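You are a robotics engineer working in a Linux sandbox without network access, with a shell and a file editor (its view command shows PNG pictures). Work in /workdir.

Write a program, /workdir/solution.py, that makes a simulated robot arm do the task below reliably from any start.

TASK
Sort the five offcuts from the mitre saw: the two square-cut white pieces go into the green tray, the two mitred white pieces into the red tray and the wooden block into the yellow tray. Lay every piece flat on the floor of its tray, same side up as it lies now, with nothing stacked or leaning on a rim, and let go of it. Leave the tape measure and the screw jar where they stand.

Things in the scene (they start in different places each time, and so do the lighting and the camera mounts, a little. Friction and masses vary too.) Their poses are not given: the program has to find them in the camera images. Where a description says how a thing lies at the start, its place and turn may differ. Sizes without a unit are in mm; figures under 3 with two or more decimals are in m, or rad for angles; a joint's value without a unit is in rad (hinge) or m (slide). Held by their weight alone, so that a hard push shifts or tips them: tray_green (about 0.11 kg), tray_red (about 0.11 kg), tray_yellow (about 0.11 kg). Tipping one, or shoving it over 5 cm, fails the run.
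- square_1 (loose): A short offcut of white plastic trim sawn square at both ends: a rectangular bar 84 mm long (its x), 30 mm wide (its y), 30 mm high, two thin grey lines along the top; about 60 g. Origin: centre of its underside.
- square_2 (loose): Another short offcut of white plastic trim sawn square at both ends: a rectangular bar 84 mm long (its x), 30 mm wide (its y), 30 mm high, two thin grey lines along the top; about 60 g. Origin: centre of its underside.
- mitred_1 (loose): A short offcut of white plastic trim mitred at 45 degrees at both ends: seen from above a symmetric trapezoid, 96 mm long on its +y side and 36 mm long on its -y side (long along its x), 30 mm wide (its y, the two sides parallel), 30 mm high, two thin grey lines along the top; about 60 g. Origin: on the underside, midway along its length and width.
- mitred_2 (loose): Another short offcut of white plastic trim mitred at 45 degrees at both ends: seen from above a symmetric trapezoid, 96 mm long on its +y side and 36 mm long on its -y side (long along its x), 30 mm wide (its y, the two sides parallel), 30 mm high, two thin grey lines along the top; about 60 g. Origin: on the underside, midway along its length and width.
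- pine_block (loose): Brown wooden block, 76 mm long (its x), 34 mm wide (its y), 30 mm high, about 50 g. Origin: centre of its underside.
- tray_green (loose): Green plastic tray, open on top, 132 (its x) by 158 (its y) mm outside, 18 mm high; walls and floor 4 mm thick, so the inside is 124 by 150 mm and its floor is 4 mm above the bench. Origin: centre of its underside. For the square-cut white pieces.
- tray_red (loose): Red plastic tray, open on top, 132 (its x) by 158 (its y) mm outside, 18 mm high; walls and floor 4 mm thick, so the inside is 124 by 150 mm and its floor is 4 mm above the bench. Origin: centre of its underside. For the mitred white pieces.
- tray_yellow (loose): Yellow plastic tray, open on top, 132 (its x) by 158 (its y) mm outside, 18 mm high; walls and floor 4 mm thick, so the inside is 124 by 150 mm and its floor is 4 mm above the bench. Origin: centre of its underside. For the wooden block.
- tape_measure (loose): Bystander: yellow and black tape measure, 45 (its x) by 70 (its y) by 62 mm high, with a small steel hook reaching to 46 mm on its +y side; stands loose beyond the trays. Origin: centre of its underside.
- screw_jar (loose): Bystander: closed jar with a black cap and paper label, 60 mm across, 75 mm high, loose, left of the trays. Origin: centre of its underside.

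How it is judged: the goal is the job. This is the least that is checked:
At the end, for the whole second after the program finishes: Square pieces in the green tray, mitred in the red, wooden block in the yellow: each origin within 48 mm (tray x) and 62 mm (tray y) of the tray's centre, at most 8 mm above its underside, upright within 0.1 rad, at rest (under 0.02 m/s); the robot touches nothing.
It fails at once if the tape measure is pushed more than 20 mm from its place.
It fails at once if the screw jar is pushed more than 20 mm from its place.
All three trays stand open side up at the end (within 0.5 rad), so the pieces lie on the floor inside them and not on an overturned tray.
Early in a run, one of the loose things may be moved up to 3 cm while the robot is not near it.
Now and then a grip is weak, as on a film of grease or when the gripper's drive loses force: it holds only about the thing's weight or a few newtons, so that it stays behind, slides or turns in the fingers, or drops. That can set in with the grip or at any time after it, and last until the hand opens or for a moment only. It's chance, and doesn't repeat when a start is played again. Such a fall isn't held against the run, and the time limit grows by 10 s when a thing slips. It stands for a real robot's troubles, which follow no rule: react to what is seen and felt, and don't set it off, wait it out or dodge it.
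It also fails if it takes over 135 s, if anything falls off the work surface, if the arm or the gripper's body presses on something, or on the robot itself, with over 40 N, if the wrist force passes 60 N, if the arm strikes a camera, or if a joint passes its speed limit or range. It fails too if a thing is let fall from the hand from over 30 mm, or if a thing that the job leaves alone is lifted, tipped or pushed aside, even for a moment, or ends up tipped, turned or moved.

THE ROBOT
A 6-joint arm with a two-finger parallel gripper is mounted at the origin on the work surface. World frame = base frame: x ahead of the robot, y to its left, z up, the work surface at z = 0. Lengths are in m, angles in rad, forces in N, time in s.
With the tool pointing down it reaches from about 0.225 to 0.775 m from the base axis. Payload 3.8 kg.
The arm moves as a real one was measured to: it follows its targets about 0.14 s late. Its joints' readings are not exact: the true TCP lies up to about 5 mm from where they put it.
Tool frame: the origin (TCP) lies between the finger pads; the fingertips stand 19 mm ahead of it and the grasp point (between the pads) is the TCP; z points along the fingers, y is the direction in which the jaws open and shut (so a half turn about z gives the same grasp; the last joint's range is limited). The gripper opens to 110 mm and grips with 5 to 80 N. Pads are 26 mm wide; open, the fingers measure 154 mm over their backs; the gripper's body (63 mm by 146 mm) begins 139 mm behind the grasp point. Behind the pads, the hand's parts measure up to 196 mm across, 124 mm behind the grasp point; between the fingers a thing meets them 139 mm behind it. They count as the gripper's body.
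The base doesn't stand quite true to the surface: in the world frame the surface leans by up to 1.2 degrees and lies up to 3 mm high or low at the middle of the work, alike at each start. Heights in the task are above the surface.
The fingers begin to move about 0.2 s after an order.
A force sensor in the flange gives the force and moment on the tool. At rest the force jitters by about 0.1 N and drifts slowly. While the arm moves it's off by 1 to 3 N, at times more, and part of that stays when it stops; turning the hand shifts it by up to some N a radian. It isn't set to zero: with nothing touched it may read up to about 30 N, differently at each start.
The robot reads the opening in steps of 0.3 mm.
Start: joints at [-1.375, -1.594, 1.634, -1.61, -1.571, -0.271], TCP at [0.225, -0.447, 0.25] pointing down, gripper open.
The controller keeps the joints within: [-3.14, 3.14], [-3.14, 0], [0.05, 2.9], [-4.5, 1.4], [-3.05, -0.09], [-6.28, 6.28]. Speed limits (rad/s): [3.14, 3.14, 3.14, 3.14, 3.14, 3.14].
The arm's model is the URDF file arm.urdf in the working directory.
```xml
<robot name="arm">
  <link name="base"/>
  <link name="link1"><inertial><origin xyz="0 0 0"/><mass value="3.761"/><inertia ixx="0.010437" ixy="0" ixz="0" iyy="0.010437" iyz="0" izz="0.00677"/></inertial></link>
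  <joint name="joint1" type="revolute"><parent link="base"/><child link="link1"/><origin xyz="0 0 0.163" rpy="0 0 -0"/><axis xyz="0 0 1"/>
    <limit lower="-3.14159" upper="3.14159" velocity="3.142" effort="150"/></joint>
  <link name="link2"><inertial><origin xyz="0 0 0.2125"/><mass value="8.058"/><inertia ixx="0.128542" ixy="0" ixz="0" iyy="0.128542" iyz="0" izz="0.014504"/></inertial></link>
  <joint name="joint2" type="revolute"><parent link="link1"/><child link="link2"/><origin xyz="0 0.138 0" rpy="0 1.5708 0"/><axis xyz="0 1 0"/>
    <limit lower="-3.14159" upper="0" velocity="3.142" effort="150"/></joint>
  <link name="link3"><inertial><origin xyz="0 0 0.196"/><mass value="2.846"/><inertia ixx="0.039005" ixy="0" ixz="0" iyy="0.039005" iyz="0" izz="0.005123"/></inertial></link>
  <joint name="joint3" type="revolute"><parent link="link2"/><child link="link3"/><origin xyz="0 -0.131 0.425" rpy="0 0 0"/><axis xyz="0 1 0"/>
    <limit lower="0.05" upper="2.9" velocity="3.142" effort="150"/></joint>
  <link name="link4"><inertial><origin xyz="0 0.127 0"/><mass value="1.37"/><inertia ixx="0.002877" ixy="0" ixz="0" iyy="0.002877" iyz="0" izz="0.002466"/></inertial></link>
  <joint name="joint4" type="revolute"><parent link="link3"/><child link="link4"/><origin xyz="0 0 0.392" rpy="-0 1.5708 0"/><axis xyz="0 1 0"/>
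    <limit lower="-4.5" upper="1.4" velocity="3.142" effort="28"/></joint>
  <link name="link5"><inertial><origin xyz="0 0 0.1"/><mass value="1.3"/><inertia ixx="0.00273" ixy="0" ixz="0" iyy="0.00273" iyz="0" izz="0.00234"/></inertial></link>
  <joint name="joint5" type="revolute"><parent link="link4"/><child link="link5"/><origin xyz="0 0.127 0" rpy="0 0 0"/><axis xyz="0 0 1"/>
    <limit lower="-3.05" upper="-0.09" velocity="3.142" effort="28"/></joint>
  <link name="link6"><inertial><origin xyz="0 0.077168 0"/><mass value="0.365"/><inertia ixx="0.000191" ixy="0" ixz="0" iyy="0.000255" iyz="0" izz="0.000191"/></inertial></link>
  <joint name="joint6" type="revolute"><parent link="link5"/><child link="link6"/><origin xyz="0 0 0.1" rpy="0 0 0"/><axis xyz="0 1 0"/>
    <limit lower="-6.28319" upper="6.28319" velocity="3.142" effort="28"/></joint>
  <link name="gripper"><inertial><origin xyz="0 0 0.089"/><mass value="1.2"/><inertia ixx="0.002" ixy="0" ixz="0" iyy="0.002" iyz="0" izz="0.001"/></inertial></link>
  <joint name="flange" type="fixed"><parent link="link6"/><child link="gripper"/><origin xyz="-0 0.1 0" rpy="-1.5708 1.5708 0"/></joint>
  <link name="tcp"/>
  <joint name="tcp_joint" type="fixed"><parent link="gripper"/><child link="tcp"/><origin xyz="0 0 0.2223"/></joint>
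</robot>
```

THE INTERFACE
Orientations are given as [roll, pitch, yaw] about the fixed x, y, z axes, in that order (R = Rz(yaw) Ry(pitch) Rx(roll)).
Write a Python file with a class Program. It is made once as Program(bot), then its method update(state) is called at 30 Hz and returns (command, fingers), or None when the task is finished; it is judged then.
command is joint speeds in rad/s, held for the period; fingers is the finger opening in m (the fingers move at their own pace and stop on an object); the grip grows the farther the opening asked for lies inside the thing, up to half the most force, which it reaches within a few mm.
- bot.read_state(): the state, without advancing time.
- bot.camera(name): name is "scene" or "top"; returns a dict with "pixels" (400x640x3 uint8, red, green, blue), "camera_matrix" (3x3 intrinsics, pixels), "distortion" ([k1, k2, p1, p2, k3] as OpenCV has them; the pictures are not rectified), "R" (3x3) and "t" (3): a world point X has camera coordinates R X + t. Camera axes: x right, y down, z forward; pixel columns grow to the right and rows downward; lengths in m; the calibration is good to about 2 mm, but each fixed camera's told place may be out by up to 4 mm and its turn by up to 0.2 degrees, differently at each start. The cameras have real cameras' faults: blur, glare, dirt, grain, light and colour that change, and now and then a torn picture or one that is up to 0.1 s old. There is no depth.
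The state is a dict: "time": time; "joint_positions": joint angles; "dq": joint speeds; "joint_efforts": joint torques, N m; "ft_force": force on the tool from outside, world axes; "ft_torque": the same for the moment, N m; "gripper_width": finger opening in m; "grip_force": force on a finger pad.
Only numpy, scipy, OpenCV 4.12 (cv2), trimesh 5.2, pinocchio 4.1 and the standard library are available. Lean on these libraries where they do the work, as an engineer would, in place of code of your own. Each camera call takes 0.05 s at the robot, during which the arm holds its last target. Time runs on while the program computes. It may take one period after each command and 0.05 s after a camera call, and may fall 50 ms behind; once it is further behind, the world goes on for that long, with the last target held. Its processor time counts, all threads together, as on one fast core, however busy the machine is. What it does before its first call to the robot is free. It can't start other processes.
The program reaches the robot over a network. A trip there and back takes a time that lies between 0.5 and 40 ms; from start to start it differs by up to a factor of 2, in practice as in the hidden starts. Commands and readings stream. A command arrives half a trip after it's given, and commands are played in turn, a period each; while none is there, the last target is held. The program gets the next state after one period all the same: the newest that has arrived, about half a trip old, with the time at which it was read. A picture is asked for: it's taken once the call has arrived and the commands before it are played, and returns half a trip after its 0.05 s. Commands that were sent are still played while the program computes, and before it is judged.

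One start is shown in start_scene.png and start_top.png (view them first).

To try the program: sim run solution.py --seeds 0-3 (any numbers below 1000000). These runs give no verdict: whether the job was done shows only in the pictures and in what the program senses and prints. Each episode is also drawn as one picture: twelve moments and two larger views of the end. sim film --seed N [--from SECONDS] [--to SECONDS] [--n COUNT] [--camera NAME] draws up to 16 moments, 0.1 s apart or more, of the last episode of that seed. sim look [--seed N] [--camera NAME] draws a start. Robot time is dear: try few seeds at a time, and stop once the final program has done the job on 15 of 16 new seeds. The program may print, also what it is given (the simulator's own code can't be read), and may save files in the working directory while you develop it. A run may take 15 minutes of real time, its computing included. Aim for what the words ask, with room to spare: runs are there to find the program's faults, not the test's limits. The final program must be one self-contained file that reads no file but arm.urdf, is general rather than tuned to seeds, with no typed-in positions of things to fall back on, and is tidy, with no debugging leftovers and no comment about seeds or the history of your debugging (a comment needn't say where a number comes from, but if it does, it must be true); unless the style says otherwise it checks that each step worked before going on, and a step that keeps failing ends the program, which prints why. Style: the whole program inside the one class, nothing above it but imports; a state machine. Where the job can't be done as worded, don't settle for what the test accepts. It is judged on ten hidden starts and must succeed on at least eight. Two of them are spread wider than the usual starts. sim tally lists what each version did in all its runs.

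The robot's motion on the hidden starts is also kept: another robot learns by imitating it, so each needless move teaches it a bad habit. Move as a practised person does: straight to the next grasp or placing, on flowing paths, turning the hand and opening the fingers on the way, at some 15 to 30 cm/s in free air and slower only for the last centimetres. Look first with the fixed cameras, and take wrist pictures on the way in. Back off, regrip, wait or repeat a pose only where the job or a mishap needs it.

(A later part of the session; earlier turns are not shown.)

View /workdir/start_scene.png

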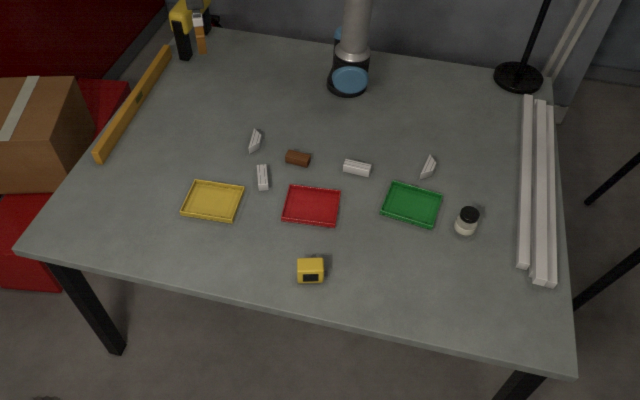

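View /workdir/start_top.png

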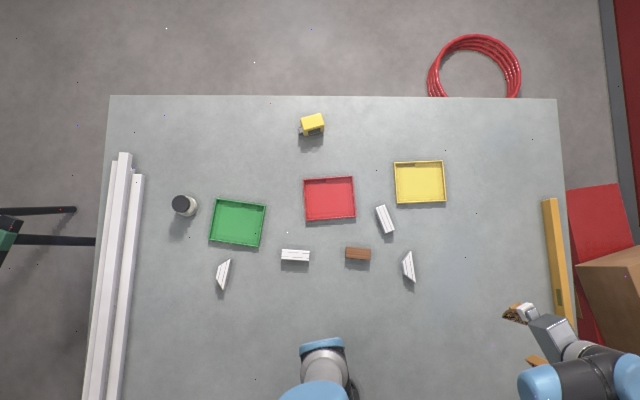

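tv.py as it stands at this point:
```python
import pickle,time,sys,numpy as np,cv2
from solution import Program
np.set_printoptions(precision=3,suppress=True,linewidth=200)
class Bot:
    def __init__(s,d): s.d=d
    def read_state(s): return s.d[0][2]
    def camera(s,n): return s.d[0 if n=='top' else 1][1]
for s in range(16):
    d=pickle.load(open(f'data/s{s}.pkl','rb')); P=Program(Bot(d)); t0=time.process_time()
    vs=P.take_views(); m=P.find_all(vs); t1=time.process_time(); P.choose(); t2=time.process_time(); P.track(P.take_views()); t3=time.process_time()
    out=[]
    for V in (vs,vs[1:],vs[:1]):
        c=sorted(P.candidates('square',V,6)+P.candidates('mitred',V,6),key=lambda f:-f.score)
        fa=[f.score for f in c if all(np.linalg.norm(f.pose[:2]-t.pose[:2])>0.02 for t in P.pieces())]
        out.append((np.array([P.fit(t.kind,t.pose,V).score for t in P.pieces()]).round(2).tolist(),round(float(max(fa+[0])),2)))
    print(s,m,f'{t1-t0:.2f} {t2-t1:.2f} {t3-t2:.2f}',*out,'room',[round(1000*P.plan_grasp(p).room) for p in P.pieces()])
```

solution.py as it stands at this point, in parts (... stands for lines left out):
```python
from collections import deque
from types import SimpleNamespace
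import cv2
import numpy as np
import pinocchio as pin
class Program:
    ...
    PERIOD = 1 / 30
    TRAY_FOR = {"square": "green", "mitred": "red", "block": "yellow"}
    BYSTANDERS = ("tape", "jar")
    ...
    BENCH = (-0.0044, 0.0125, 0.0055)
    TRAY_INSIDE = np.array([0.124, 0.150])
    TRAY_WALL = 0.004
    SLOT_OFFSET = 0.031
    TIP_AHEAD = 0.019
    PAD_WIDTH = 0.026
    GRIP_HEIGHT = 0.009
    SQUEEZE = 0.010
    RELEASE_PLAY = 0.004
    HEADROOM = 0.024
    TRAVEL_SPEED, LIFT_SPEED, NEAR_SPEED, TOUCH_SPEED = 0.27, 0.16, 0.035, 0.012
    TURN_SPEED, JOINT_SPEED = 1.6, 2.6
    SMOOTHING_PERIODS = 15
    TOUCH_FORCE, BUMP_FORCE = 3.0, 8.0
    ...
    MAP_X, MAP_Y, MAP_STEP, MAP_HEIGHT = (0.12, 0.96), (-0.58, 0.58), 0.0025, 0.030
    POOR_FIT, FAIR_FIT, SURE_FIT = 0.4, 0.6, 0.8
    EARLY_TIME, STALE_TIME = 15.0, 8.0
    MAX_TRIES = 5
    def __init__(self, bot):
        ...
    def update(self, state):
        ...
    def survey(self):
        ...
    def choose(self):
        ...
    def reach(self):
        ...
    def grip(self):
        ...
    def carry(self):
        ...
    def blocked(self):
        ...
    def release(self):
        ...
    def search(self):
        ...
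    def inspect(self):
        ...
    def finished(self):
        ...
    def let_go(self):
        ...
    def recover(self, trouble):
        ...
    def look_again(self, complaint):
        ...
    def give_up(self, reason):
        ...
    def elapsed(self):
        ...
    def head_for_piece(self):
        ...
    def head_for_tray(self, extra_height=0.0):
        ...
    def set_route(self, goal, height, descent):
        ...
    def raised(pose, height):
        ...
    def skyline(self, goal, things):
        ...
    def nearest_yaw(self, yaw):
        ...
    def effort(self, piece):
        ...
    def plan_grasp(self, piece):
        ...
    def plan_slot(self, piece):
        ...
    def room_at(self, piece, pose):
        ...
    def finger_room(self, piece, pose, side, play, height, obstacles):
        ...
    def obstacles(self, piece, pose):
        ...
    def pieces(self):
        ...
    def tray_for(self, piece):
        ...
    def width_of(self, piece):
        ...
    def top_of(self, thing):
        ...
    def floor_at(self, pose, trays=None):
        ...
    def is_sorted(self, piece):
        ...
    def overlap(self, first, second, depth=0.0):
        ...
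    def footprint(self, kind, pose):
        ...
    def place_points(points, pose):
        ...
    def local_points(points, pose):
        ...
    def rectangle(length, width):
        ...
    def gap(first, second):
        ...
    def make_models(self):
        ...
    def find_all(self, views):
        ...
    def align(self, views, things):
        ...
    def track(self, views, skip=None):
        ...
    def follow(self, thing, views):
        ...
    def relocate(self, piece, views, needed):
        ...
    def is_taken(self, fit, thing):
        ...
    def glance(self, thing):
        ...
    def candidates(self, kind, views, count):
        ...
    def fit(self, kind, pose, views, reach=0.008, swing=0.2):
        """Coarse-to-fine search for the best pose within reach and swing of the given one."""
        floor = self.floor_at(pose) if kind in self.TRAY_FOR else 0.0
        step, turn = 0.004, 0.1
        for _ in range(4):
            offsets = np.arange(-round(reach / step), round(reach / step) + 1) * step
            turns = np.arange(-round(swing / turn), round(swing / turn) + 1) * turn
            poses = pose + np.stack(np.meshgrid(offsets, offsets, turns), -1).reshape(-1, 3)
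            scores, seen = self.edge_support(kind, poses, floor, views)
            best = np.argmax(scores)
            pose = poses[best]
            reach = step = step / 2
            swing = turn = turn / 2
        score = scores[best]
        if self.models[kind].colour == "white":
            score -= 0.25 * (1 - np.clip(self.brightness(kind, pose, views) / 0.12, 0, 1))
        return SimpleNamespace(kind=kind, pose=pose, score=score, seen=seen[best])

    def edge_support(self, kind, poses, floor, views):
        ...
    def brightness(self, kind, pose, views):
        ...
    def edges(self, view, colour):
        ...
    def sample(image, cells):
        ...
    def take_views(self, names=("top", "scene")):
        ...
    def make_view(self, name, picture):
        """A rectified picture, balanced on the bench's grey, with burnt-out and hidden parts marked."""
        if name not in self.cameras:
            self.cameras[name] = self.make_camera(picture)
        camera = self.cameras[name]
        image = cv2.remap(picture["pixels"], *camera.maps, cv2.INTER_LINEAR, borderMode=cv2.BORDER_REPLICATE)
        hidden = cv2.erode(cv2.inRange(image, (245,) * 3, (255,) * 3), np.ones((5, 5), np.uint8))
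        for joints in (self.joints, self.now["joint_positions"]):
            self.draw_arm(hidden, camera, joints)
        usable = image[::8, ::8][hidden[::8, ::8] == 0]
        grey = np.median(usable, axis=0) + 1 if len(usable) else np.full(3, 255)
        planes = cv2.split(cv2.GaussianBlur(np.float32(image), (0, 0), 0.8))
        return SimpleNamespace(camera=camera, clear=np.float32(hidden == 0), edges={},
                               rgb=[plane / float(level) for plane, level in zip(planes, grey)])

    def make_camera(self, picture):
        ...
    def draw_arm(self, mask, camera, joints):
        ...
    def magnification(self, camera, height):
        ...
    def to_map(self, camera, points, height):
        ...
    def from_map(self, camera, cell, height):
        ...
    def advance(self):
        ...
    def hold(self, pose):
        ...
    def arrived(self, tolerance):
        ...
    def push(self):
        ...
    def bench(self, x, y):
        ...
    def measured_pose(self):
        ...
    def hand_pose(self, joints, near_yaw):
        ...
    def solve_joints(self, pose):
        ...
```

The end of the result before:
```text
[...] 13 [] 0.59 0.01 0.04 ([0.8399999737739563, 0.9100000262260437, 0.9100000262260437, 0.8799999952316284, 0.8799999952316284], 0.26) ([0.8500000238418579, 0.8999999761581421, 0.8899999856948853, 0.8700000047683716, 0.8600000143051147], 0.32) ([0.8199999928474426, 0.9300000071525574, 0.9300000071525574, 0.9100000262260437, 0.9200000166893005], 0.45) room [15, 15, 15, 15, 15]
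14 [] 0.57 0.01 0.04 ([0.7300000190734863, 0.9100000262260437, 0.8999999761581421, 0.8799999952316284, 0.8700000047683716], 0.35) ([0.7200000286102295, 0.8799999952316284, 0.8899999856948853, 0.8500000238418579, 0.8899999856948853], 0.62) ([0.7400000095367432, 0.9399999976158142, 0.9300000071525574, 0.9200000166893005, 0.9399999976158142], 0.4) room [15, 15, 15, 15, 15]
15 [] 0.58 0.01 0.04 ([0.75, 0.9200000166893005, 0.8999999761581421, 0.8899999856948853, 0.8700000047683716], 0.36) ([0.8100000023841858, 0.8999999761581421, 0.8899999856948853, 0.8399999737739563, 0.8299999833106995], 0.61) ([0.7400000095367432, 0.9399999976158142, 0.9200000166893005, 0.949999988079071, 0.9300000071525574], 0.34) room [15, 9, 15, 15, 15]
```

```bash
cd /workdir; python3 - <<'E'
s=open('solution.py').read()
s=s.replace("""        usable = image[::8, ::8][hidden[::8, ::8] == 0]
""","""        sparse = image[::6, ::6]
        usable = sparse[(hidden[::6, ::6] == 0) & (sparse.max(2) < 235)]
""").replace("score = scores[best]\n","score = float(scores[best])\n")
open('solution.py','w').write(s)
E
python3 tv.py | sed -n '1p;10p;12p'
cat > wrap.txt <<'E'

import pickle as _pk, time as _t, os as _os
_Base = Program
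class _Bot:
    def __init__(s,b,o): s.b=b; s.o=o
    def read_state(s): return s.b.read_state()
    def camera(s,n):
        p=s.b.camera(n); s.o._pics.append((n,p,s.o.now,s.o.joints.copy(),s.o.state.__name__)); return p
class Program(_Base):
    def __init__(s,bot):
        s._pics=[]; s._log=[]; s._ev=[]; s._fn=f'data/r{_os.getpid()}_{_t.time_ns()}.pkl'
        np.set_printoptions(precision=1,suppress=True,linewidth=200)
        super().__init__(_Bot(bot,s)); print(s._fn)
    def follow(s,th,views):
        p=th.pose.copy(); fresh=th.seen_at is None; r=super().follow(th,views)
        if r in('moved','gone') or np.any(p!=th.pose):
            f=s.fit(th.kind,th.pose,views,0.004,0.1)
            print(f"   {s.now['time']:.1f} {s.state.__name__} {th.kind} {r} fresh={fresh} d={(th.pose-p)*[1000,1000,57.3]} sc {f.score:.2f} seen {f.seen:.2f}")
        return r
    def relocate(s,th,views,n):
        p=th.pose.copy(); r=super().relocate(th,views,n); print('   relocate',th.kind,r,p*[1000,1000,57.3],th.pose*[1000,1000,57.3]); return r
    def update(s,st):
        a=s.state.__name__; m=s.measured_pose(); r=super().update(st); b=s.state.__name__
        s._log.append((st['time'],b,s.hand.copy(),s.measured_pose(),st['ft_force'],st['gripper_width'],st['grip_force'],s.fingers,st['ft_torque']))
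        if a!=b:
            s._ev.append((st['time'],b,[(t.kind,t.pose.copy()) for t in s.things]))
            if b=='reach': print(f"{st['time']:.1f} reach {s.piece.kind} {s.piece.pose*[1000,1000,57.3]} room {s.grasp.room*1000:.0f} open {s.grasp.opening*1000:.0f}")
            elif b in('release','blocked'):
                G=[l[6] for l in s._log[-s._n:]]; W=[l[5]*1000 for l in s._log[-s._n:]]
                print(f"{st['time']:.1f} {b} at {s.measured_pose()[:2]*1000} above {1000*(s.measured_pose()[2]-s.GRIP_HEIGHT-.004):.1f} push {s.push()} grip {min(G):.0f}-{max(G):.0f} w {min(W):.1f}-{max(W):.1f}")
            elif b not in('grip','carry'): print(f"{st['time']:.1f} {b}")
            s._n=0
        s._n=getattr(s,'_n',0)+1
        if r is None or len(s._log)%150==0 and False: _pk.dump((s._log,s._pics,s._ev),open(s._fn,'wb'))
        return r
E
cat > dev.sh <<'E'
cat solution.py wrap.txt > dev.py; sim run dev.py --seeds $1 > o.txt; python3 - <<'F'
import re,os
t=open('o.txt').read()
for s,f in re.findall(r'seed (\d+): .*?(data/r\S+pkl)',t,re.S):
    if os.path.exists(f): os.rename(f,f'data/run{s}.pkl')
F
grep -v 'data/r' o.txt
E
bash dev.sh 0-2
```

```text
0 [] 0.64 0.01 0.05 ([0.74, 0.92, 0.89, 0.89, 0.86], 0.39) ([0.85, 0.9, 0.87, 0.86, 0.86], 0.44) ([0.63, 0.95, 0.94, 0.94, 0.9], 0.42) room [15, 15, 13, 13, 15]
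9 [] 0.62 0.01 0.04 ([0.82, 0.91, 0.9, 0.89, 0.84], 0.45) ([0.84, 0.9, 0.89, 0.9, 0.89], 0.43) ([0.8, 0.91, 0.92, 0.87, 0.83], 0.41) room [15, 15, 15, 15, 15]
11 [] 0.60 0.01 0.10 ([0.49, 0.84, 0.83, 0.82, 0.7], 0.35) ([0.87, 0.87, 0.82, 0.8, 0.79], 0.48) ([0.15, 0.82, 0.85, 0.85, 0.2], 0.26) room [15, 13, -1, 15, 15]
seed 0: ran (37.9 s, 1.1 s of it while the program computed)
  peaks (forces smoothed over 0.04 s; joint_speed as a share of its limit): {'wrist_N': 9.45, 'joint_speed': 0.53}
  printed:
    0.0 reach square [ 354.2 -233.2  150.7] room 13 open 58
    5.8 release at [ 681.8 -178.6] above 0.1 push [-3.6  1.  11.3] grip 40-40 w 27.7-27.7
       5.8 release square moved fresh=False d=[ 9.5 13.   0. ] sc 0.92 seen 2.00
    6.1 reach square [487.8 -59.2 105.7] room 15 open 60
       8.0 grip square there fresh=True d=[2.5 0.5 0.7] sc 0.96 seen 2.00
    11.0 release at [ 691.1 -117.3] above -2.4 push [ 0.5  0.4 -0.7] grip 11-40 w 27.7-29.2
    11.2 reach block [544.2  94.3  10.7] room 15 open 64
       13.3 grip square there fresh=True d=[2.  0.  0.7] sc 0.97 seen 2.00
    15.7 release at [625.3 267.2] above 1.0 push [-2.1 -0.7  7.7] grip 40-40 w 31.3-31.3
    16.0 reach mitred [351.8 316.3  89.3] room 15 open 60
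       18.0 grip block there fresh=True d=[-1.5 -0.5  2.9] sc 0.70 seen 2.00
    19.2 s: no firm grip on the mitred piece
    19.2 search
       relocate mitred True [351.8 316.3  89.3] [350.4 315.8  89.3]
    20.2 reach mitred [350.4 315.8  89.3] room 15 open 60
    23.2 s: no firm grip on the mitred piece
    23.2 search
       relocate mitred True [350.4 315.8  89.3] [349.4 315.8  88.6]
    24.3 reach mitred [349.4 315.8  88.6] room 15 open 60
    27.3 s: no firm grip on the mitred piece
    27.3 search
       relocate mitred True [349.4 315.8  88.6] [348.4 317.8  90. ]
    28.3 reach mitred [348.4 317.8  90. ] room 15 open 60
    31.3 s: no firm grip on the mitred piece
    31.3 search
       relocate mitred True [348.4 317.8  90. ] [348.4 316.8  90. ]
    32.4 reach mitred [348.4 316.8  90. ] room 15 open 60
    35.3 s: no firm grip on the mitred piece
    35.3 search
       relocate mitred True [348.4 316.8  90. ] [347.4 315.8  88.6]
    Stopped: the mitred piece is not in its tray after 5 tries.
    36.4 finished
seed 1: ran (28.51 s, 0.67 s of it while the program computed)
  peaks (forces smoothed over 0.04 s; joint_speed as a share of its limit): {'wrist_N': 10.93, 'joint_speed': 0.49}
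  printed:
    0.0 reach square [ 372.6 -348.    53.6] room 15 open 60
    5.8 release at [ 702.5 -131.2] above -0.3 push [-1.2 -0.1  3.6] grip 40-40 w 27.7-27.7
    6.1 reach mitred [ 518.1 -166.   211.4] room 15 open 60
       7.9 grip square there fresh=True d=[-8.5  5.   0.7] sc 0.96 seen 2.00
    10.0 release at [ 515.1 -286.8] above 1.0 push [-0.3  0.6  5.6] grip 40-40 w 27.7-27.7
    10.3 reach square [ 428.6 -113.5   28.6] room 15 open 60
       12.1 grip mitred there fresh=True d=[-4.   7.  -0.7] sc 0.94 seen 1.95
    15.0 release at [694.1 -69.8] above 0.4 push [-1.  -0.6  7.2] grip 40-40 w 27.7-27.7
    15.2 reach block [467.6 153.   20.7] room 15 open 64
       17.4 grip square there fresh=True d=[-3.   5.   0.7] sc 0.97 seen 2.00
    19.8 release at [612.9 268.9] above 0.8 push [-0.8 -1.   7.8] grip 40-40 w 31.9-31.9
    20.0 reach mitred [443.6 293.5  -6.4] room 15 open 60
       21.7 grip block gone fresh=True d=[0. 0. 0.] sc 0.53 seen 2.00
       relocate block False [612.9 268.9   0.7] [612.9 268.9   0.7]
    25.9 release at [ 513.5 -348.8] above 0.7 push [-1.9  1.5  9.5] grip 40-40 w 27.7-27.7
       26.0 release block there fresh=True d=[-0.5  1.5 -0.7] sc 0.61 seen 2.00
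    26.2 inspect
       27.1 inspect mitred there fresh=True d=[2.5 6.5 3.6] sc 0.95 seen 1.00
    All five pieces were seen lying in their trays.
    27.1 finished
seed 2: ran (60.78 s, 1.29 s of it while the program computed)
  peaks (forces smoothed over 0.04 s; joint_speed as a share of its limit): {'wrist_N': 8.07, 'joint_speed': 0.39}
  printed:
    0.0 reach mitred [ 335.9 -273.2   99.3] room 15 open 60
       2.5 grip red moved fresh=False d=[ 9.5 26.5  0.7] sc 0.97 seen 2.00
    6.0 release at [ 706.2 -102.1] above -0.0 push [-1.4  0.6  4.4] grip 40-40 w 27.7-27.7
    6.2 reach square [553.9 -96.2 127.8] room 15 open 60
       7.9 grip mitred there fresh=True d=[5.  1.5 1.4] sc 0.96 seen 1.58
    10.4 release at [597.2 101.3] above 0.6 push [-1.1  0.3  3.5] grip 40-40 w 27.7-27.7
    10.6 reach mitred [468.4  70.3 132.9] room 15 open 60
       12.2 grip square there fresh=True d=[3.5 0.5 2.1] sc 0.97 seen 1.49
    13.0 s: lost hold of the mitred piece
    13.0 search
       relocate mitred True [468.4  70.3 132.9] [466.8  74.3 133.6]
    13.8 reach mitred [466.8  74.3 133.6] room 15 open 60
    16.8 s: no firm grip on the mitred piece
    16.8 search
       relocate mitred True [466.8  74.3 133.6] [472.3  73.8 135.7]
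    17.9 reach mitred [472.3  73.8 135.7] room 15 open 60
    20.8 s: no firm grip on the mitred piece
    20.8 search
       relocate mitred True [472.3  73.8 135.7] [469.3  79.3 138.6]
    21.9 reach mitred [469.3  79.3 138.6] room 15 open 60
    24.9 s: no firm grip on the mitred piece
    24.9 search
       relocate mitred True [469.3  79.3 138.6] [470.3  80.8 140. ]
    25.9 reach mitred [470.3  80.8 140. ] room 15 open 60
    31.1 release at [714.  -40.6] above -2.4 push [ 0.4 -0.3  2.1] grip 18-19 w 28.3-28.6
       31.1 release yellow there fresh=False d=[ 1.5  5.  -0.7] sc 0.90 seen 1.27
    31.3 reach block [435.9 168.3 160.7] room 15 open 64
       33.7 grip mitred there fresh=True d=[5.  1.5 0. ] sc 0.95 seen 2.00
    37.1 release at [ 574.6 -294.9] above 0.7 push [-0.5  0.8  3.2] grip 40-40 w 31.3-31.3
    37.4 reach square [335.4 372.8 167.9] room 15 open 60
       41.0 grip block there fresh=True d=[-2.   6.5 -0.7] sc 0.63 seen 2.00
    42.2 s: no firm grip on the square piece
    42.2 search
       relocate square True [335.4 372.8 167.9] [334.8 372.8 169.3]
    43.2 reach square [334.8 372.8 169.3] room 15 open 60
       45.0 grip yellow there fresh=False d=[-1.5 -5.   0.7] sc 0.88 seen 2.00
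    46.2 s: no firm grip on the square piece
    46.2 search
       relocate square True [334.8 372.8 169.3] [334.8 372.8 169.3]
    47.2 reach square [334.8 372.8 169.3] room 15 open 60
    50.2 s: no firm grip on the square piece
    50.2 search
       relocate square True [334.8 372.8 169.3] [334.8 372.8 169.3]
    51.2 reach square [334.8 372.8 169.3] room 15 open 60
    54.2 s: no firm grip on the square piece
    54.2 search
       relocate square True [334.8 372.8 169.3] [334.8 372.8 169.3]
    55.3 reach square [334.8 372.8 169.3] room 15 open 60
    58.2 s: no firm grip on the square piece
    58.2 search
       relocate square True [334.8 372.8 169.3] [334.8 372.8 169.3]
    Stopped: the square piece is not in its tray after 5 tries.
    59.3 finished
seed 0 drawn, picture: /workdir/pics/film_20_0.png
seed 1 drawn, picture: /workdir/pics/film_20_1.png
seed 2 drawn, picture: /workdir/pics/film_20_2.png
3 run
```

```bash
cd /workdir; cat > lg.py <<'E'
import pickle,sys,numpy as np
np.set_printoptions(precision=1,suppress=True,linewidth=200)
log,pics,ev=pickle.load(open(f'data/run{sys.argv[1]}.pkl','rb')); a,b=map(float,sys.argv[2:4]); k=int(sys.argv[4]) if len(sys.argv)>4 else 1
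for l in [l for l in log if a<=l[0]<=b][::k]: print(f'{l[0]:.2f} {l[1]:8}',l[2]*[1e3,1e3,1e3,57.3],f'h {l[3][2]*1e3:.1f}',l[4],f'w {l[5]*1e3:.1f} g {l[6]:.1f} cmd {l[7]*1e3:.0f}')
E
python3 lg.py 0 2.3 6.5 2; echo; python3 lg.py 0 8 11.3 3; echo;  python3 lg.py 0 18 19.2 4; echo; python3 lg.py 2 12.2 13.2 2; echo; python3 lg.py 2 15.6 16.8 4;  python3 lg.py 2 27.6 31.2 5; python3 lg.py 2 41 42.2 6
```

View /workdir/pics/film_20_1.png

```text
2.30 reach    [ 353.7 -234.2   25.8  150.7] h 48.8 [  2.7  16.1 -23.7] w 58.1 g 0.0 cmd 58
2.37 reach    [ 353.8 -234.1   19.2  150.7] h 39.0 [  1.9  14.8 -25.3] w 58.1 g 0.0 cmd 58
2.43 reach    [ 353.8 -234.1   14.7  150.7] h 30.2 [  2.8  14.7 -25.6] w 58.1 g 0.0 cmd 58
2.50 reach    [ 353.8 -234.1   11.9  150.7] h 23.0 [  2.   14.2 -25.3] w 58.1 g 0.0 cmd 58
2.57 reach    [ 353.8 -234.1   10.4  150.7] h 17.6 [  2.7  14.  -24.5] w 58.1 g 0.0 cmd 58
2.63 grip     [ 353.8 -234.1    9.5  150.7] h 13.9 [  2.3  14.2 -24.8] w 58.1 g 0.0 cmd 20
2.81 grip     [ 353.8 -234.1    9.1  150.7] h 10.2 [  2.3  14.2 -24.4] w 57.5 g 0.0 cmd 20
2.88 grip     [ 353.8 -234.1    9.   150.7] h 9.7 [  2.3  13.9 -24.7] w 41.1 g 0.0 cmd 20
2.94 carry    [ 353.8 -234.1    9.   150.7] h 9.4 [  2.   15.2 -18.5] w 27.7 g 40.0 cmd 20
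3.01 carry    [ 353.8 -234.1    9.5  150.7] h 9.4 [  0.8  15.6 -16.2] w 27.7 g 40.0 cmd 20
3.08 carry    [ 353.8 -234.1   11.3  150.7] h 9.4 [  2.   14.8 -20.1] w 27.7 g 40.0 cmd 20
3.14 carry    [ 353.8 -234.1   15.3  150.7] h 9.7 [  2.6  14.  -25.5] w 27.7 g 40.0 cmd 20
3.21 carry    [ 353.8 -234.1   21.9  150.7] h 11.1 [  2.1  13.8 -26.1] w 27.7 g 40.0 cmd 20
3.27 carry    [ 353.8 -234.1   30.8  150.7] h 14.4 [  2.4  14.3 -25.9] w 27.7 g 40.0 cmd 20
3.34 carry    [ 354.5 -234.    40.6  150.8] h 20.0 [  2.4  13.4 -26.8] w 27.7 g 40.0 cmd 20
3.41 carry    [ 357.3 -233.5   49.5  151. ] h 27.7 [  1.   13.7 -25.8] w 27.7 g 40.0 cmd 20
3.48 carry    [ 363.7 -232.4   56.3  151.4] h 36.5 [  1.7  14.3 -26. ] w 27.7 g 40.0 cmd 20
3.54 carry    [ 374.5 -230.6   60.5  152. ] h 45.1 [  1.7  13.6 -26.6] w 27.7 g 40.0 cmd 20
3.61 carry    [ 389.1 -228.1   62.4  153. ] h 52.4 [  0.4  14.3 -26.8] w 27.7 g 40.0 cmd 20
3.67 carry    [ 406.  -225.3   63.   154. ] h 57.6 [ -0.5  13.5 -24.7] w 27.7 g 40.0 cmd 20
3.74 carry    [ 423.6 -222.3   63.   155.1] h 60.8 [  0.2  13.1 -24.9] w 27.7 g 40.0 cmd 20
3.81 carry    [ 441.4 -219.3   63.   156.3] h 62.3 [  1.7  13.3 -25.8] w 27.7 g 40.0 cmd 20
3.88 carry    [ 459.1 -216.3   63.   157.4] h 63.0 [  2.4  14.5 -24.6] w 27.7 g 40.0 cmd 20
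3.94 carry    [ 476.9 -213.3   63.   158.5] h 63.2 [  0.6  14.6 -26.9] w 27.7 g 40.0 cmd 20
4.01 carry    [ 494.6 -210.3   63.   159.6] h 63.3 [  1.1  14.9 -25.5] w 27.7 g 40.0 cmd 20
4.08 carry    [ 512.4 -207.3   63.   160.8] h 63.3 [  1.9  12.6 -24. ] w 27.7 g 40.0 cmd 20
4.14 carry    [ 530.1 -204.3   63.   161.9] h 63.3 [  0.7  11.4 -26. ] w 27.7 g 40.0 cmd 20
4.21 carry    [ 547.9 -201.3   63.   163. ] h 63.3 [  2.1  12.9 -24.6] w 27.7 g 40.0 cmd 20
4.28 carry    [ 565.6 -198.3   63.   164.1] h 63.3 [  1.1  13.  -24. ] w 27.7 g 40.0 cmd 20
4.34 carry    [ 583.4 -195.3   63.   165.2] h 63.3 [ -0.4  12.4 -26.3] w 27.7 g 40.0 cmd 20
4.41 carry    [ 601.1 -192.3   63.   166.4] h 63.3 [ -1.   14.7 -24.8] w 27.7 g 40.0 cmd 20
4.47 carry    [ 618.9 -189.3   63.   167.5] h 63.3 [  0.7  14.5 -26.6] w 27.7 g 40.0 cmd 20
4.54 carry    [ 636.4 -186.3   62.9  168.6] h 63.3 [  0.9  14.4 -26.1] w 27.7 g 40.0 cmd 20
4.61 carry    [ 652.6 -183.6   61.9  169.6] h 63.2 [  0.2  13.4 -25. ] w 27.7 g 40.0 cmd 20
4.72 carry    [ 665.8 -181.3   59.2  170.4] h 62.7 [  2.6  13.1 -25.4] w 27.7 g 40.0 cmd 20
4.79 carry    [ 674.9 -179.8   54.1  171. ] h 61.7 [ -1.3  12.2 -25.4] w 27.7 g 40.0 cmd 20
4.86 carry    [ 679.7 -179.    47.1  171.3] h 59.6 [  0.6  11.6 -24.8] w 27.7 g 40.0 cmd 20
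4.92 carry    [ 681.5 -178.7   39.6  171.4] h 55.5 [  0.9  12.9 -23.8] w 27.7 g 40.0 cmd 20
4.99 carry    [ 681.8 -178.6   33.2  171.5] h 49.5 [  1.7  12.4 -24.4] w 27.7 g 40.0 cmd 20
5.06 carry    [ 681.8 -178.6   28.6  171.5] h 42.6 [  0.3  11.7 -25.9] w 27.7 g 40.0 cmd 20
5.12 carry    [ 681.8 -178.6   25.4  171.5] h 36.3 [ -1.6  12.2 -26.2] w 27.7 g 40.0 cmd 20
5.19 carry    [ 681.8 -178.6   22.9  171.5] h 31.1 [ -0.7  11.1 -25.5] w 27.7 g 40.0 cmd 20
5.26 carry    [ 681.8 -178.6   20.7  171.5] h 27.2 [ -0.1  11.7 -25. ] w 27.7 g 40.0 cmd 20
5.33 carry    [ 681.8 -178.6   18.6  171.5] h 24.2 [ -0.3  12.6 -26. ] w 27.7 g 40.0 cmd 20
5.39 carry    [ 681.8 -178.6   16.9  171.5] h 21.7 [ -0.6  12.9 -25.2] w 27.7 g 40.0 cmd 20
5.46 carry    [ 681.8 -178.6   15.5  171.5] h 19.6 [ -0.8  11.9 -24.8] w 27.7 g 40.0 cmd 20
5.53 carry    [ 681.8 -178.6   14.4  171.5] h 17.7 [ -0.4  11.9 -24.7] w 27.7 g 40.0 cmd 20
5.59 carry    [ 681.8 -178.6   13.6  171.5] h 16.2 [ -1.2  12.6 -24.9] w 27.7 g 40.0 cmd 20
5.66 carry    [ 681.8 -178.6   12.8  171.5] h 15.0 [ -0.   12.5 -25. ] w 27.7 g 40.0 cmd 20
5.72 carry    [ 681.8 -178.6   12.   171.5] h 14.0 [  0.2  11.9 -24.6] w 27.7 g 40.0 cmd 20
5.79 release  [ 681.8 -178.6   13.1  171.5] h 13.1 [ -4.1  13.5 -13.5] w 27.7 g 40.0 cmd 38
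5.96 release  [ 681.8 -178.6   13.1  171.5] h 13.2 [  0.1  12.7 -23.7] w 27.7 g 40.0 cmd 38
6.03 release  [ 681.8 -178.6   13.1  171.5] h 13.2 [ -0.4  12.8 -24.3] w 31.9 g 0.0 cmd 38
6.09 reach    [ 681.8 -178.6   13.3  171.5] h 13.2 [ -0.1  12.6 -24.7] w 36.7 g 0.0 cmd 38
6.16 reach    [ 681.8 -178.6   14.3  171.5] h 13.2 [ -0.3  12.8 -24.6] w 37.5 g 0.0 cmd 38
6.22 reach    [ 681.8 -178.6   17.1  171.5] h 13.3 [ -0.5  12.3 -25.1] w 37.8 g 0.0 cmd 38
6.29 reach    [ 681.8 -178.6   22.4  171.5] h 14.2 [ -0.7  12.  -25. ] w 37.8 g 0.0 cmd 38
6.36 reach    [ 681.6 -178.6   30.2  171.4] h 16.6 [ -0.3  12.2 -25.6] w 37.8 g 0.0 cmd 38
6.42 reach    [ 680.5 -177.9   39.1  171. ] h 21.0 [ -1.3  12.3 -26.5] w 38.1 g 0.0 cmd 60
6.49 reach    [ 677.1 -175.8   47.2  169.9] h 27.6 [ -1.1  12.3 -26.5] w 38.1 g 0.0 cmd 60

8.11 grip     [487.8 -59.2   9.3 105.7] h 10.7 [  9.5  14.4 -24.5] w 59.9 g 0.0 cmd 20
8.21 grip     [487.8 -59.2   9.  105.7] h 9.9 [  8.8  14.5 -23.9] w 45.9 g 0.0 cmd 20
8.31 carry    [487.8 -59.2   9.1 105.7] h 9.4 [  6.9  14.9 -17.8] w 27.7 g 40.0 cmd 20
8.41 carry    [487.8 -59.2  11.3 105.7] h 9.4 [  8.1  14.3 -20.4] w 27.7 g 40.0 cmd 20
8.51 carry    [487.8 -59.2  18.3 105.7] h 10.2 [  9.1  15.1 -25.9] w 28.9 g 13.1 cmd 20
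8.61 carry    [487.8 -59.3  30.8 105.7] h 14.4 [  9.   13.3 -27.4] w 28.9 g 11.1 cmd 20
8.71 carry    [488.7 -59.5  45.8 106. ] h 23.6 [  9.2  13.2 -25.5] w 28.9 g 11.1 cmd 20
8.81 carry    [494.6 -61.2  58.1 108. ] h 36.7 [  9.   14.6 -26.6] w 28.9 g 11.1 cmd 20
8.91 carry    [509.6 -65.5  64.9 112.8] h 50.1 [  7.6  13.7 -24.8] w 28.9 g 11.1 cmd 20
9.01 carry    [532.3 -72.   66.9 120.1] h 60.0 [  7.   14.8 -23.6] w 28.9 g 11.1 cmd 20
9.11 carry    [558.1 -79.3  67.  128.5] h 65.2 [  5.   14.5 -24.8] w 28.9 g 11.1 cmd 20
9.21 carry    [584.  -86.8  67.  136.9] h 66.9 [  4.2  13.1 -27.1] w 28.9 g 11.1 cmd 20
9.31 carry    [610.  -94.2  67.  145.3] h 67.3 [  4.4  13.6 -26.3] w 28.9 g 11.1 cmd 20
9.41 carry    [ 635.9 -101.6   67.   153.6] h 67.3 [  2.7  14.5 -22.8] w 28.9 g 11.1 cmd 20
9.51 carry    [ 660.4 -108.6   66.1  161.6] h 67.3 [  1.1  14.6 -25.7] w 28.9 g 11.1 cmd 20
9.66 carry    [ 679.  -113.9   61.6  167.6] h 66.4 [  2.   12.3 -24.3] w 28.9 g 11.1 cmd 20
9.76 carry    [ 688.5 -116.6   51.7  170.6] h 64.0 [  1.5  13.  -24.3] w 28.9 g 11.1 cmd 20
9.86 carry    [ 690.9 -117.3   39.8  171.4] h 57.3 [ -0.3  12.1 -24.7] w 28.9 g 11.1 cmd 20
9.96 carry    [ 691.  -117.3   30.7  171.5] h 46.8 [ -0.6  12.2 -26. ] w 28.9 g 11.1 cmd 20
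10.06 carry    [ 691.  -117.3   25.4  171.5] h 36.4 [  0.5  13.8 -25.5] w 28.9 g 11.1 cmd 20
10.16 carry    [ 691.  -117.3   21.8  171.5] h 29.0 [ -0.5  13.2 -26.1] w 28.9 g 11.1 cmd 20
10.26 carry    [ 691.  -117.3   18.6  171.5] h 24.3 [ -1.2  12.5 -25.7] w 28.9 g 11.1 cmd 20
10.36 carry    [ 691.  -117.3   16.1  171.5] h 20.6 [ -0.4  11.7 -25.1] w 28.9 g 11.1 cmd 20
10.46 carry    [ 691.  -117.3   14.5  171.5] h 17.7 [ -0.2  12.7 -25.6] w 28.9 g 11.1 cmd 20
10.56 carry    [ 691.  -117.3   13.2  171.5] h 15.6 [ -0.5  12.5 -24.9] w 28.9 g 11.1 cmd 20
10.66 carry    [ 691.  -117.3   12.   171.5] h 14.0 [  0.3  11.7 -24.6] w 28.9 g 11.1 cmd 20
10.76 carry    [ 691.  -117.3   10.8  171.5] h 12.8 [ -0.8  12.  -22.6] w 29.2 g 11.1 cmd 20
10.86 carry    [ 691.  -117.3    9.8  171.5] h 11.7 [ -0.5  12.4 -22.8] w 29.2 g 11.1 cmd 20
10.96 release  [ 691.  -117.3    9.2  171.5] h 10.6 [ -0.   12.6 -23.6] w 29.2 g 11.1 cmd 38
11.16 release  [ 691.  -117.3    9.   171.5] h 9.6 [ -2.2  12.9 -20.3] w 27.4 g 40.0 cmd 38
11.26 reach    [ 691.  -117.3    9.1  171.5] h 9.2 [ -0.8  11.9 -24.6] w 36.4 g 0.0 cmd 38

18.00 grip     [351.8 316.3   9.7  89.3] h 15.1 [ 10.9  13.8 -24.9] w 59.9 g 0.0 cmd 20
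18.23 grip     [351.8 316.3   9.   89.3] h 10.1 [ 11.   12.3 -24.7] w 45.9 g 0.0 cmd 20
18.37 grip     [351.8 316.3   9.   89.3] h 9.5 [  9.3  11.2 -16.4] w 27.4 g 40.0 cmd 20
18.50 grip     [351.8 316.3   9.   89.3] h 9.5 [  9.1  10.9 -15.4] w 27.4 g 40.0 cmd 20
18.63 grip     [351.8 316.3   9.   89.3] h 9.4 [  9.4  11.  -15.7] w 27.4 g 40.0 cmd 20
18.77 grip     [351.8 316.3   9.   89.3] h 9.4 [  9.   11.2 -15.4] w 27.4 g 40.0 cmd 20
18.90 grip     [351.8 316.3   9.   89.3] h 9.4 [  9.1  11.1 -15.5] w 27.4 g 40.0 cmd 20
19.03 grip     [351.8 316.3   9.   89.3] h 9.4 [  9.1  11.  -15.5] w 27.4 g 40.0 cmd 20
19.17 grip     [351.8 316.3   9.   89.3] h 9.4 [  9.5  11.4 -15.4] w 27.4 g 40.0 cmd 20

12.32 grip     [468.4  70.3   9.4 132.9] h 11.0 [ -0.2  -5.1 -21. ] w 59.9 g 0.0 cmd 20
12.39 grip     [468.4  70.3   9.1 132.9] h 10.3 [ -0.2  -5.  -20.5] w 55.1 g 0.0 cmd 20
12.46 grip     [468.4  70.3   9.  132.9] h 9.7 [  0.3  -4.6 -20.7] w 34.3 g 0.0 cmd 20
12.53 carry    [468.4  70.3   9.1 132.9] h 9.5 [ -1.2  -5.2 -14.3] w 27.7 g 40.0 cmd 20
12.59 carry    [468.4  70.3  10.1 132.9] h 9.5 [ -1.9  -5.1 -13.8] w 27.7 g 40.0 cmd 20
12.66 carry    [468.4  70.3  13.  132.9] h 9.6 [ -0.1  -5.2 -20.2] w 27.4 g 40.5 cmd 20
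12.72 carry    [468.4  70.3  18.3 132.9] h 10.2 [  0.5  -5.5 -21.5] w 29.8 g 3.6 cmd 20
12.79 carry    [468.4  70.3  26.1 132.9] h 12.5 [ -0.3  -4.6 -21.8] w 29.8 g 1.7 cmd 20
12.86 carry    [468.4  70.2  35.8 132.9] h 16.9 [ -0.3  -3.8 -22. ] w 29.8 g 1.6 cmd 20
12.93 carry    [469.2  69.9  45.8 133. ] h 23.7 [ -1.2  -4.8 -22.2] w 29.5 g 1.6 cmd 20
12.99 carry    [472.2  68.5  54.5 133.5] h 32.2 [ -0.3  -5.2 -21.2] w 25.6 g 0.0 cmd 20
13.06 search   [478.3  65.7  61.1 134.5] h 41.4 [ -0.5  -5.  -20.9] w 21.5 g 0.0 cmd 20
13.12 search   [486.7  61.7  65.9 136. ] h 50.2 [ -1.   -3.9 -20. ] w 20.3 g 0.0 cmd 20
13.19 search   [494.7  57.4  69.9 137.5] h 57.4 [ -0.5  -5.6 -21.6] w 20.0 g 0.0 cmd 20

15.61 grip     [466.8  74.3  10.1 133.6] h 14.2 [ -0.5  -4.9 -20.4] w 59.9 g 0.0 cmd 20
15.85 grip     [466.8  74.3   9.1 133.6] h 10.1 [ -0.7  -4.6 -20.4] w 53.0 g 0.0 cmd 20
15.98 grip     [466.8  74.3   9.  133.6] h 9.4 [ -1.4  -4.5 -15. ] w 27.1 g 40.0 cmd 20
16.12 grip     [466.8  74.3   9.  133.6] h 9.4 [ -2.2  -4.5 -12.9] w 27.1 g 40.0 cmd 20
16.25 grip     [466.8  74.3   9.  133.6] h 9.4 [ -2.2  -4.3 -13.2] w 27.1 g 40.0 cmd 20
16.38 grip     [466.8  74.3   9.  133.6] h 9.4 [ -2.4  -4.3 -12.9] w 27.1 g 40.0 cmd 20
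16.52 grip     [466.8  74.3   9.  133.6] h 9.4 [ -2.1  -4.4 -12.9] w 27.1 g 40.0 cmd 20
16.65 grip     [466.8  74.3   9.  133.6] h 9.4 [ -2.2  -4.4 -12.9] w 27.1 g 40.0 cmd 20
16.78 grip     [466.8  74.3   9.  133.6] h 9.4 [ -2.1  -4.7 -13.1] w 27.1 g 40.0 cmd 20
27.60 reach    [470.3  80.8  11.8 140. ] h 17.0 [ -0.8  -5.4 -20.9] w 59.9 g 0.0 cmd 60
27.88 grip     [470.3  80.8   9.2 140. ] h 10.3 [ -0.6  -5.1 -20.8] w 59.9 g 0.0 cmd 20
28.04 grip     [470.3  80.8   9.  140. ] h 9.4 [ -1.   -5.  -17.5] w 27.4 g 40.2 cmd 20
28.21 grip     [470.3  80.8   9.  140. ] h 9.3 [  0.3  -4.6 -19.2] w 27.4 g 40.0 cmd 20
28.38 carry    [470.3  80.8  11.3 140. ] h 9.2 [  0.4  -4.4 -20.1] w 28.6 g 17.7 cmd 20
28.54 carry    [470.3  80.8  26.1 140. ] h 12.5 [  0.3  -4.1 -22.3] w 28.6 g 17.7 cmd 20
28.71 carry    [472.2  79.8  50.4 140.3] h 27.7 [  1.1  -5.1 -22.9] w 28.6 g 17.7 cmd 20
28.88 carry    [490.6  70.6  64.9 142.8] h 50.1 [ -1.3  -3.1 -21.8] w 28.6 g 17.7 cmd 20
29.04 carry    [527.6  52.2  67.  147.8] h 63.9 [ -1.   -5.1 -20.6] w 28.6 g 17.7 cmd 20
29.21 carry    [567.9  32.1  67.  153.2] h 67.1 [ -1.9  -6.4 -20.1] w 28.6 g 17.7 cmd 20
29.38 carry    [608.2  12.   67.  158.6] h 67.3 [  1.4  -4.3 -20.2] w 28.6 g 17.7 cmd 20
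29.54 carry    [648.5  -8.   67.  164.1] h 67.3 [  1.7  -2.3 -20.6] w 28.6 g 17.7 cmd 20
29.71 carry    [687.2 -27.3  65.9 169.3] h 67.3 [ -2.6  -3.1 -20.6] w 28.6 g 17.7 cmd 20
29.88 carry    [710.1 -38.7  54.6 172.4] h 65.2 [ -0.4  -5.6 -21. ] w 28.6 g 17.7 cmd 20
30.04 carry    [713.8 -40.6  35.5 172.9] h 53.2 [  0.4  -4.9 -21.4] w 28.6 g 17.7 cmd 20
30.21 carry    [713.8 -40.6  25.1 172.9] h 35.7 [ -1.3  -2.6 -22.3] w 28.6 g 17.7 cmd 20
30.38 carry    [713.8 -40.6  19.4 172.9] h 25.4 [ -0.5  -4.1 -22. ] w 28.6 g 17.7 cmd 20
30.54 carry    [713.8 -40.6  15.4 172.9] h 19.4 [ -0.8  -3.  -22.6] w 28.6 g 17.7 cmd 20
30.71 carry    [713.8 -40.6  13.1 172.9] h 15.4 [ -1.2  -3.6 -21.5] w 28.6 g 17.7 cmd 20
30.88 carry    [713.8 -40.6  11.1 172.9] h 13.1 [ -1.   -3.5 -19.1] w 28.6 g 17.7 cmd 20
31.04 carry    [713.8 -40.6   9.5 172.9] h 11.3 [ -0.8  -3.3 -19.4] w 28.6 g 17.7 cmd 20
41.02 grip     [335.4 372.8   9.7 167.9] h 15.0 [ -0.2  -3.4 -20.5] w 59.9 g 0.0 cmd 20
41.32 grip     [335.4 372.8   9.  167.9] h 9.5 [ -1.8  -4.3 -16.9] w 27.4 g 41.3 cmd 20
41.52 grip     [335.4 372.8   9.  167.9] h 9.5 [ -2.   -4.9 -13.6] w 27.4 g 40.0 cmd 20
41.72 grip     [335.4 372.8   9.  167.9] h 9.4 [ -2.3  -4.5 -13.6] w 27.4 g 40.0 cmd 20
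41.92 grip     [335.4 372.8   9.  167.9] h 9.5 [ -2.   -4.3 -13.2] w 27.4 g 40.0 cmd 20
42.12 grip     [335.4 372.8   9.  167.9] h 9.5 [ -2.1  -4.5 -13.2] w 27.4 g 40.0 cmd 20
```

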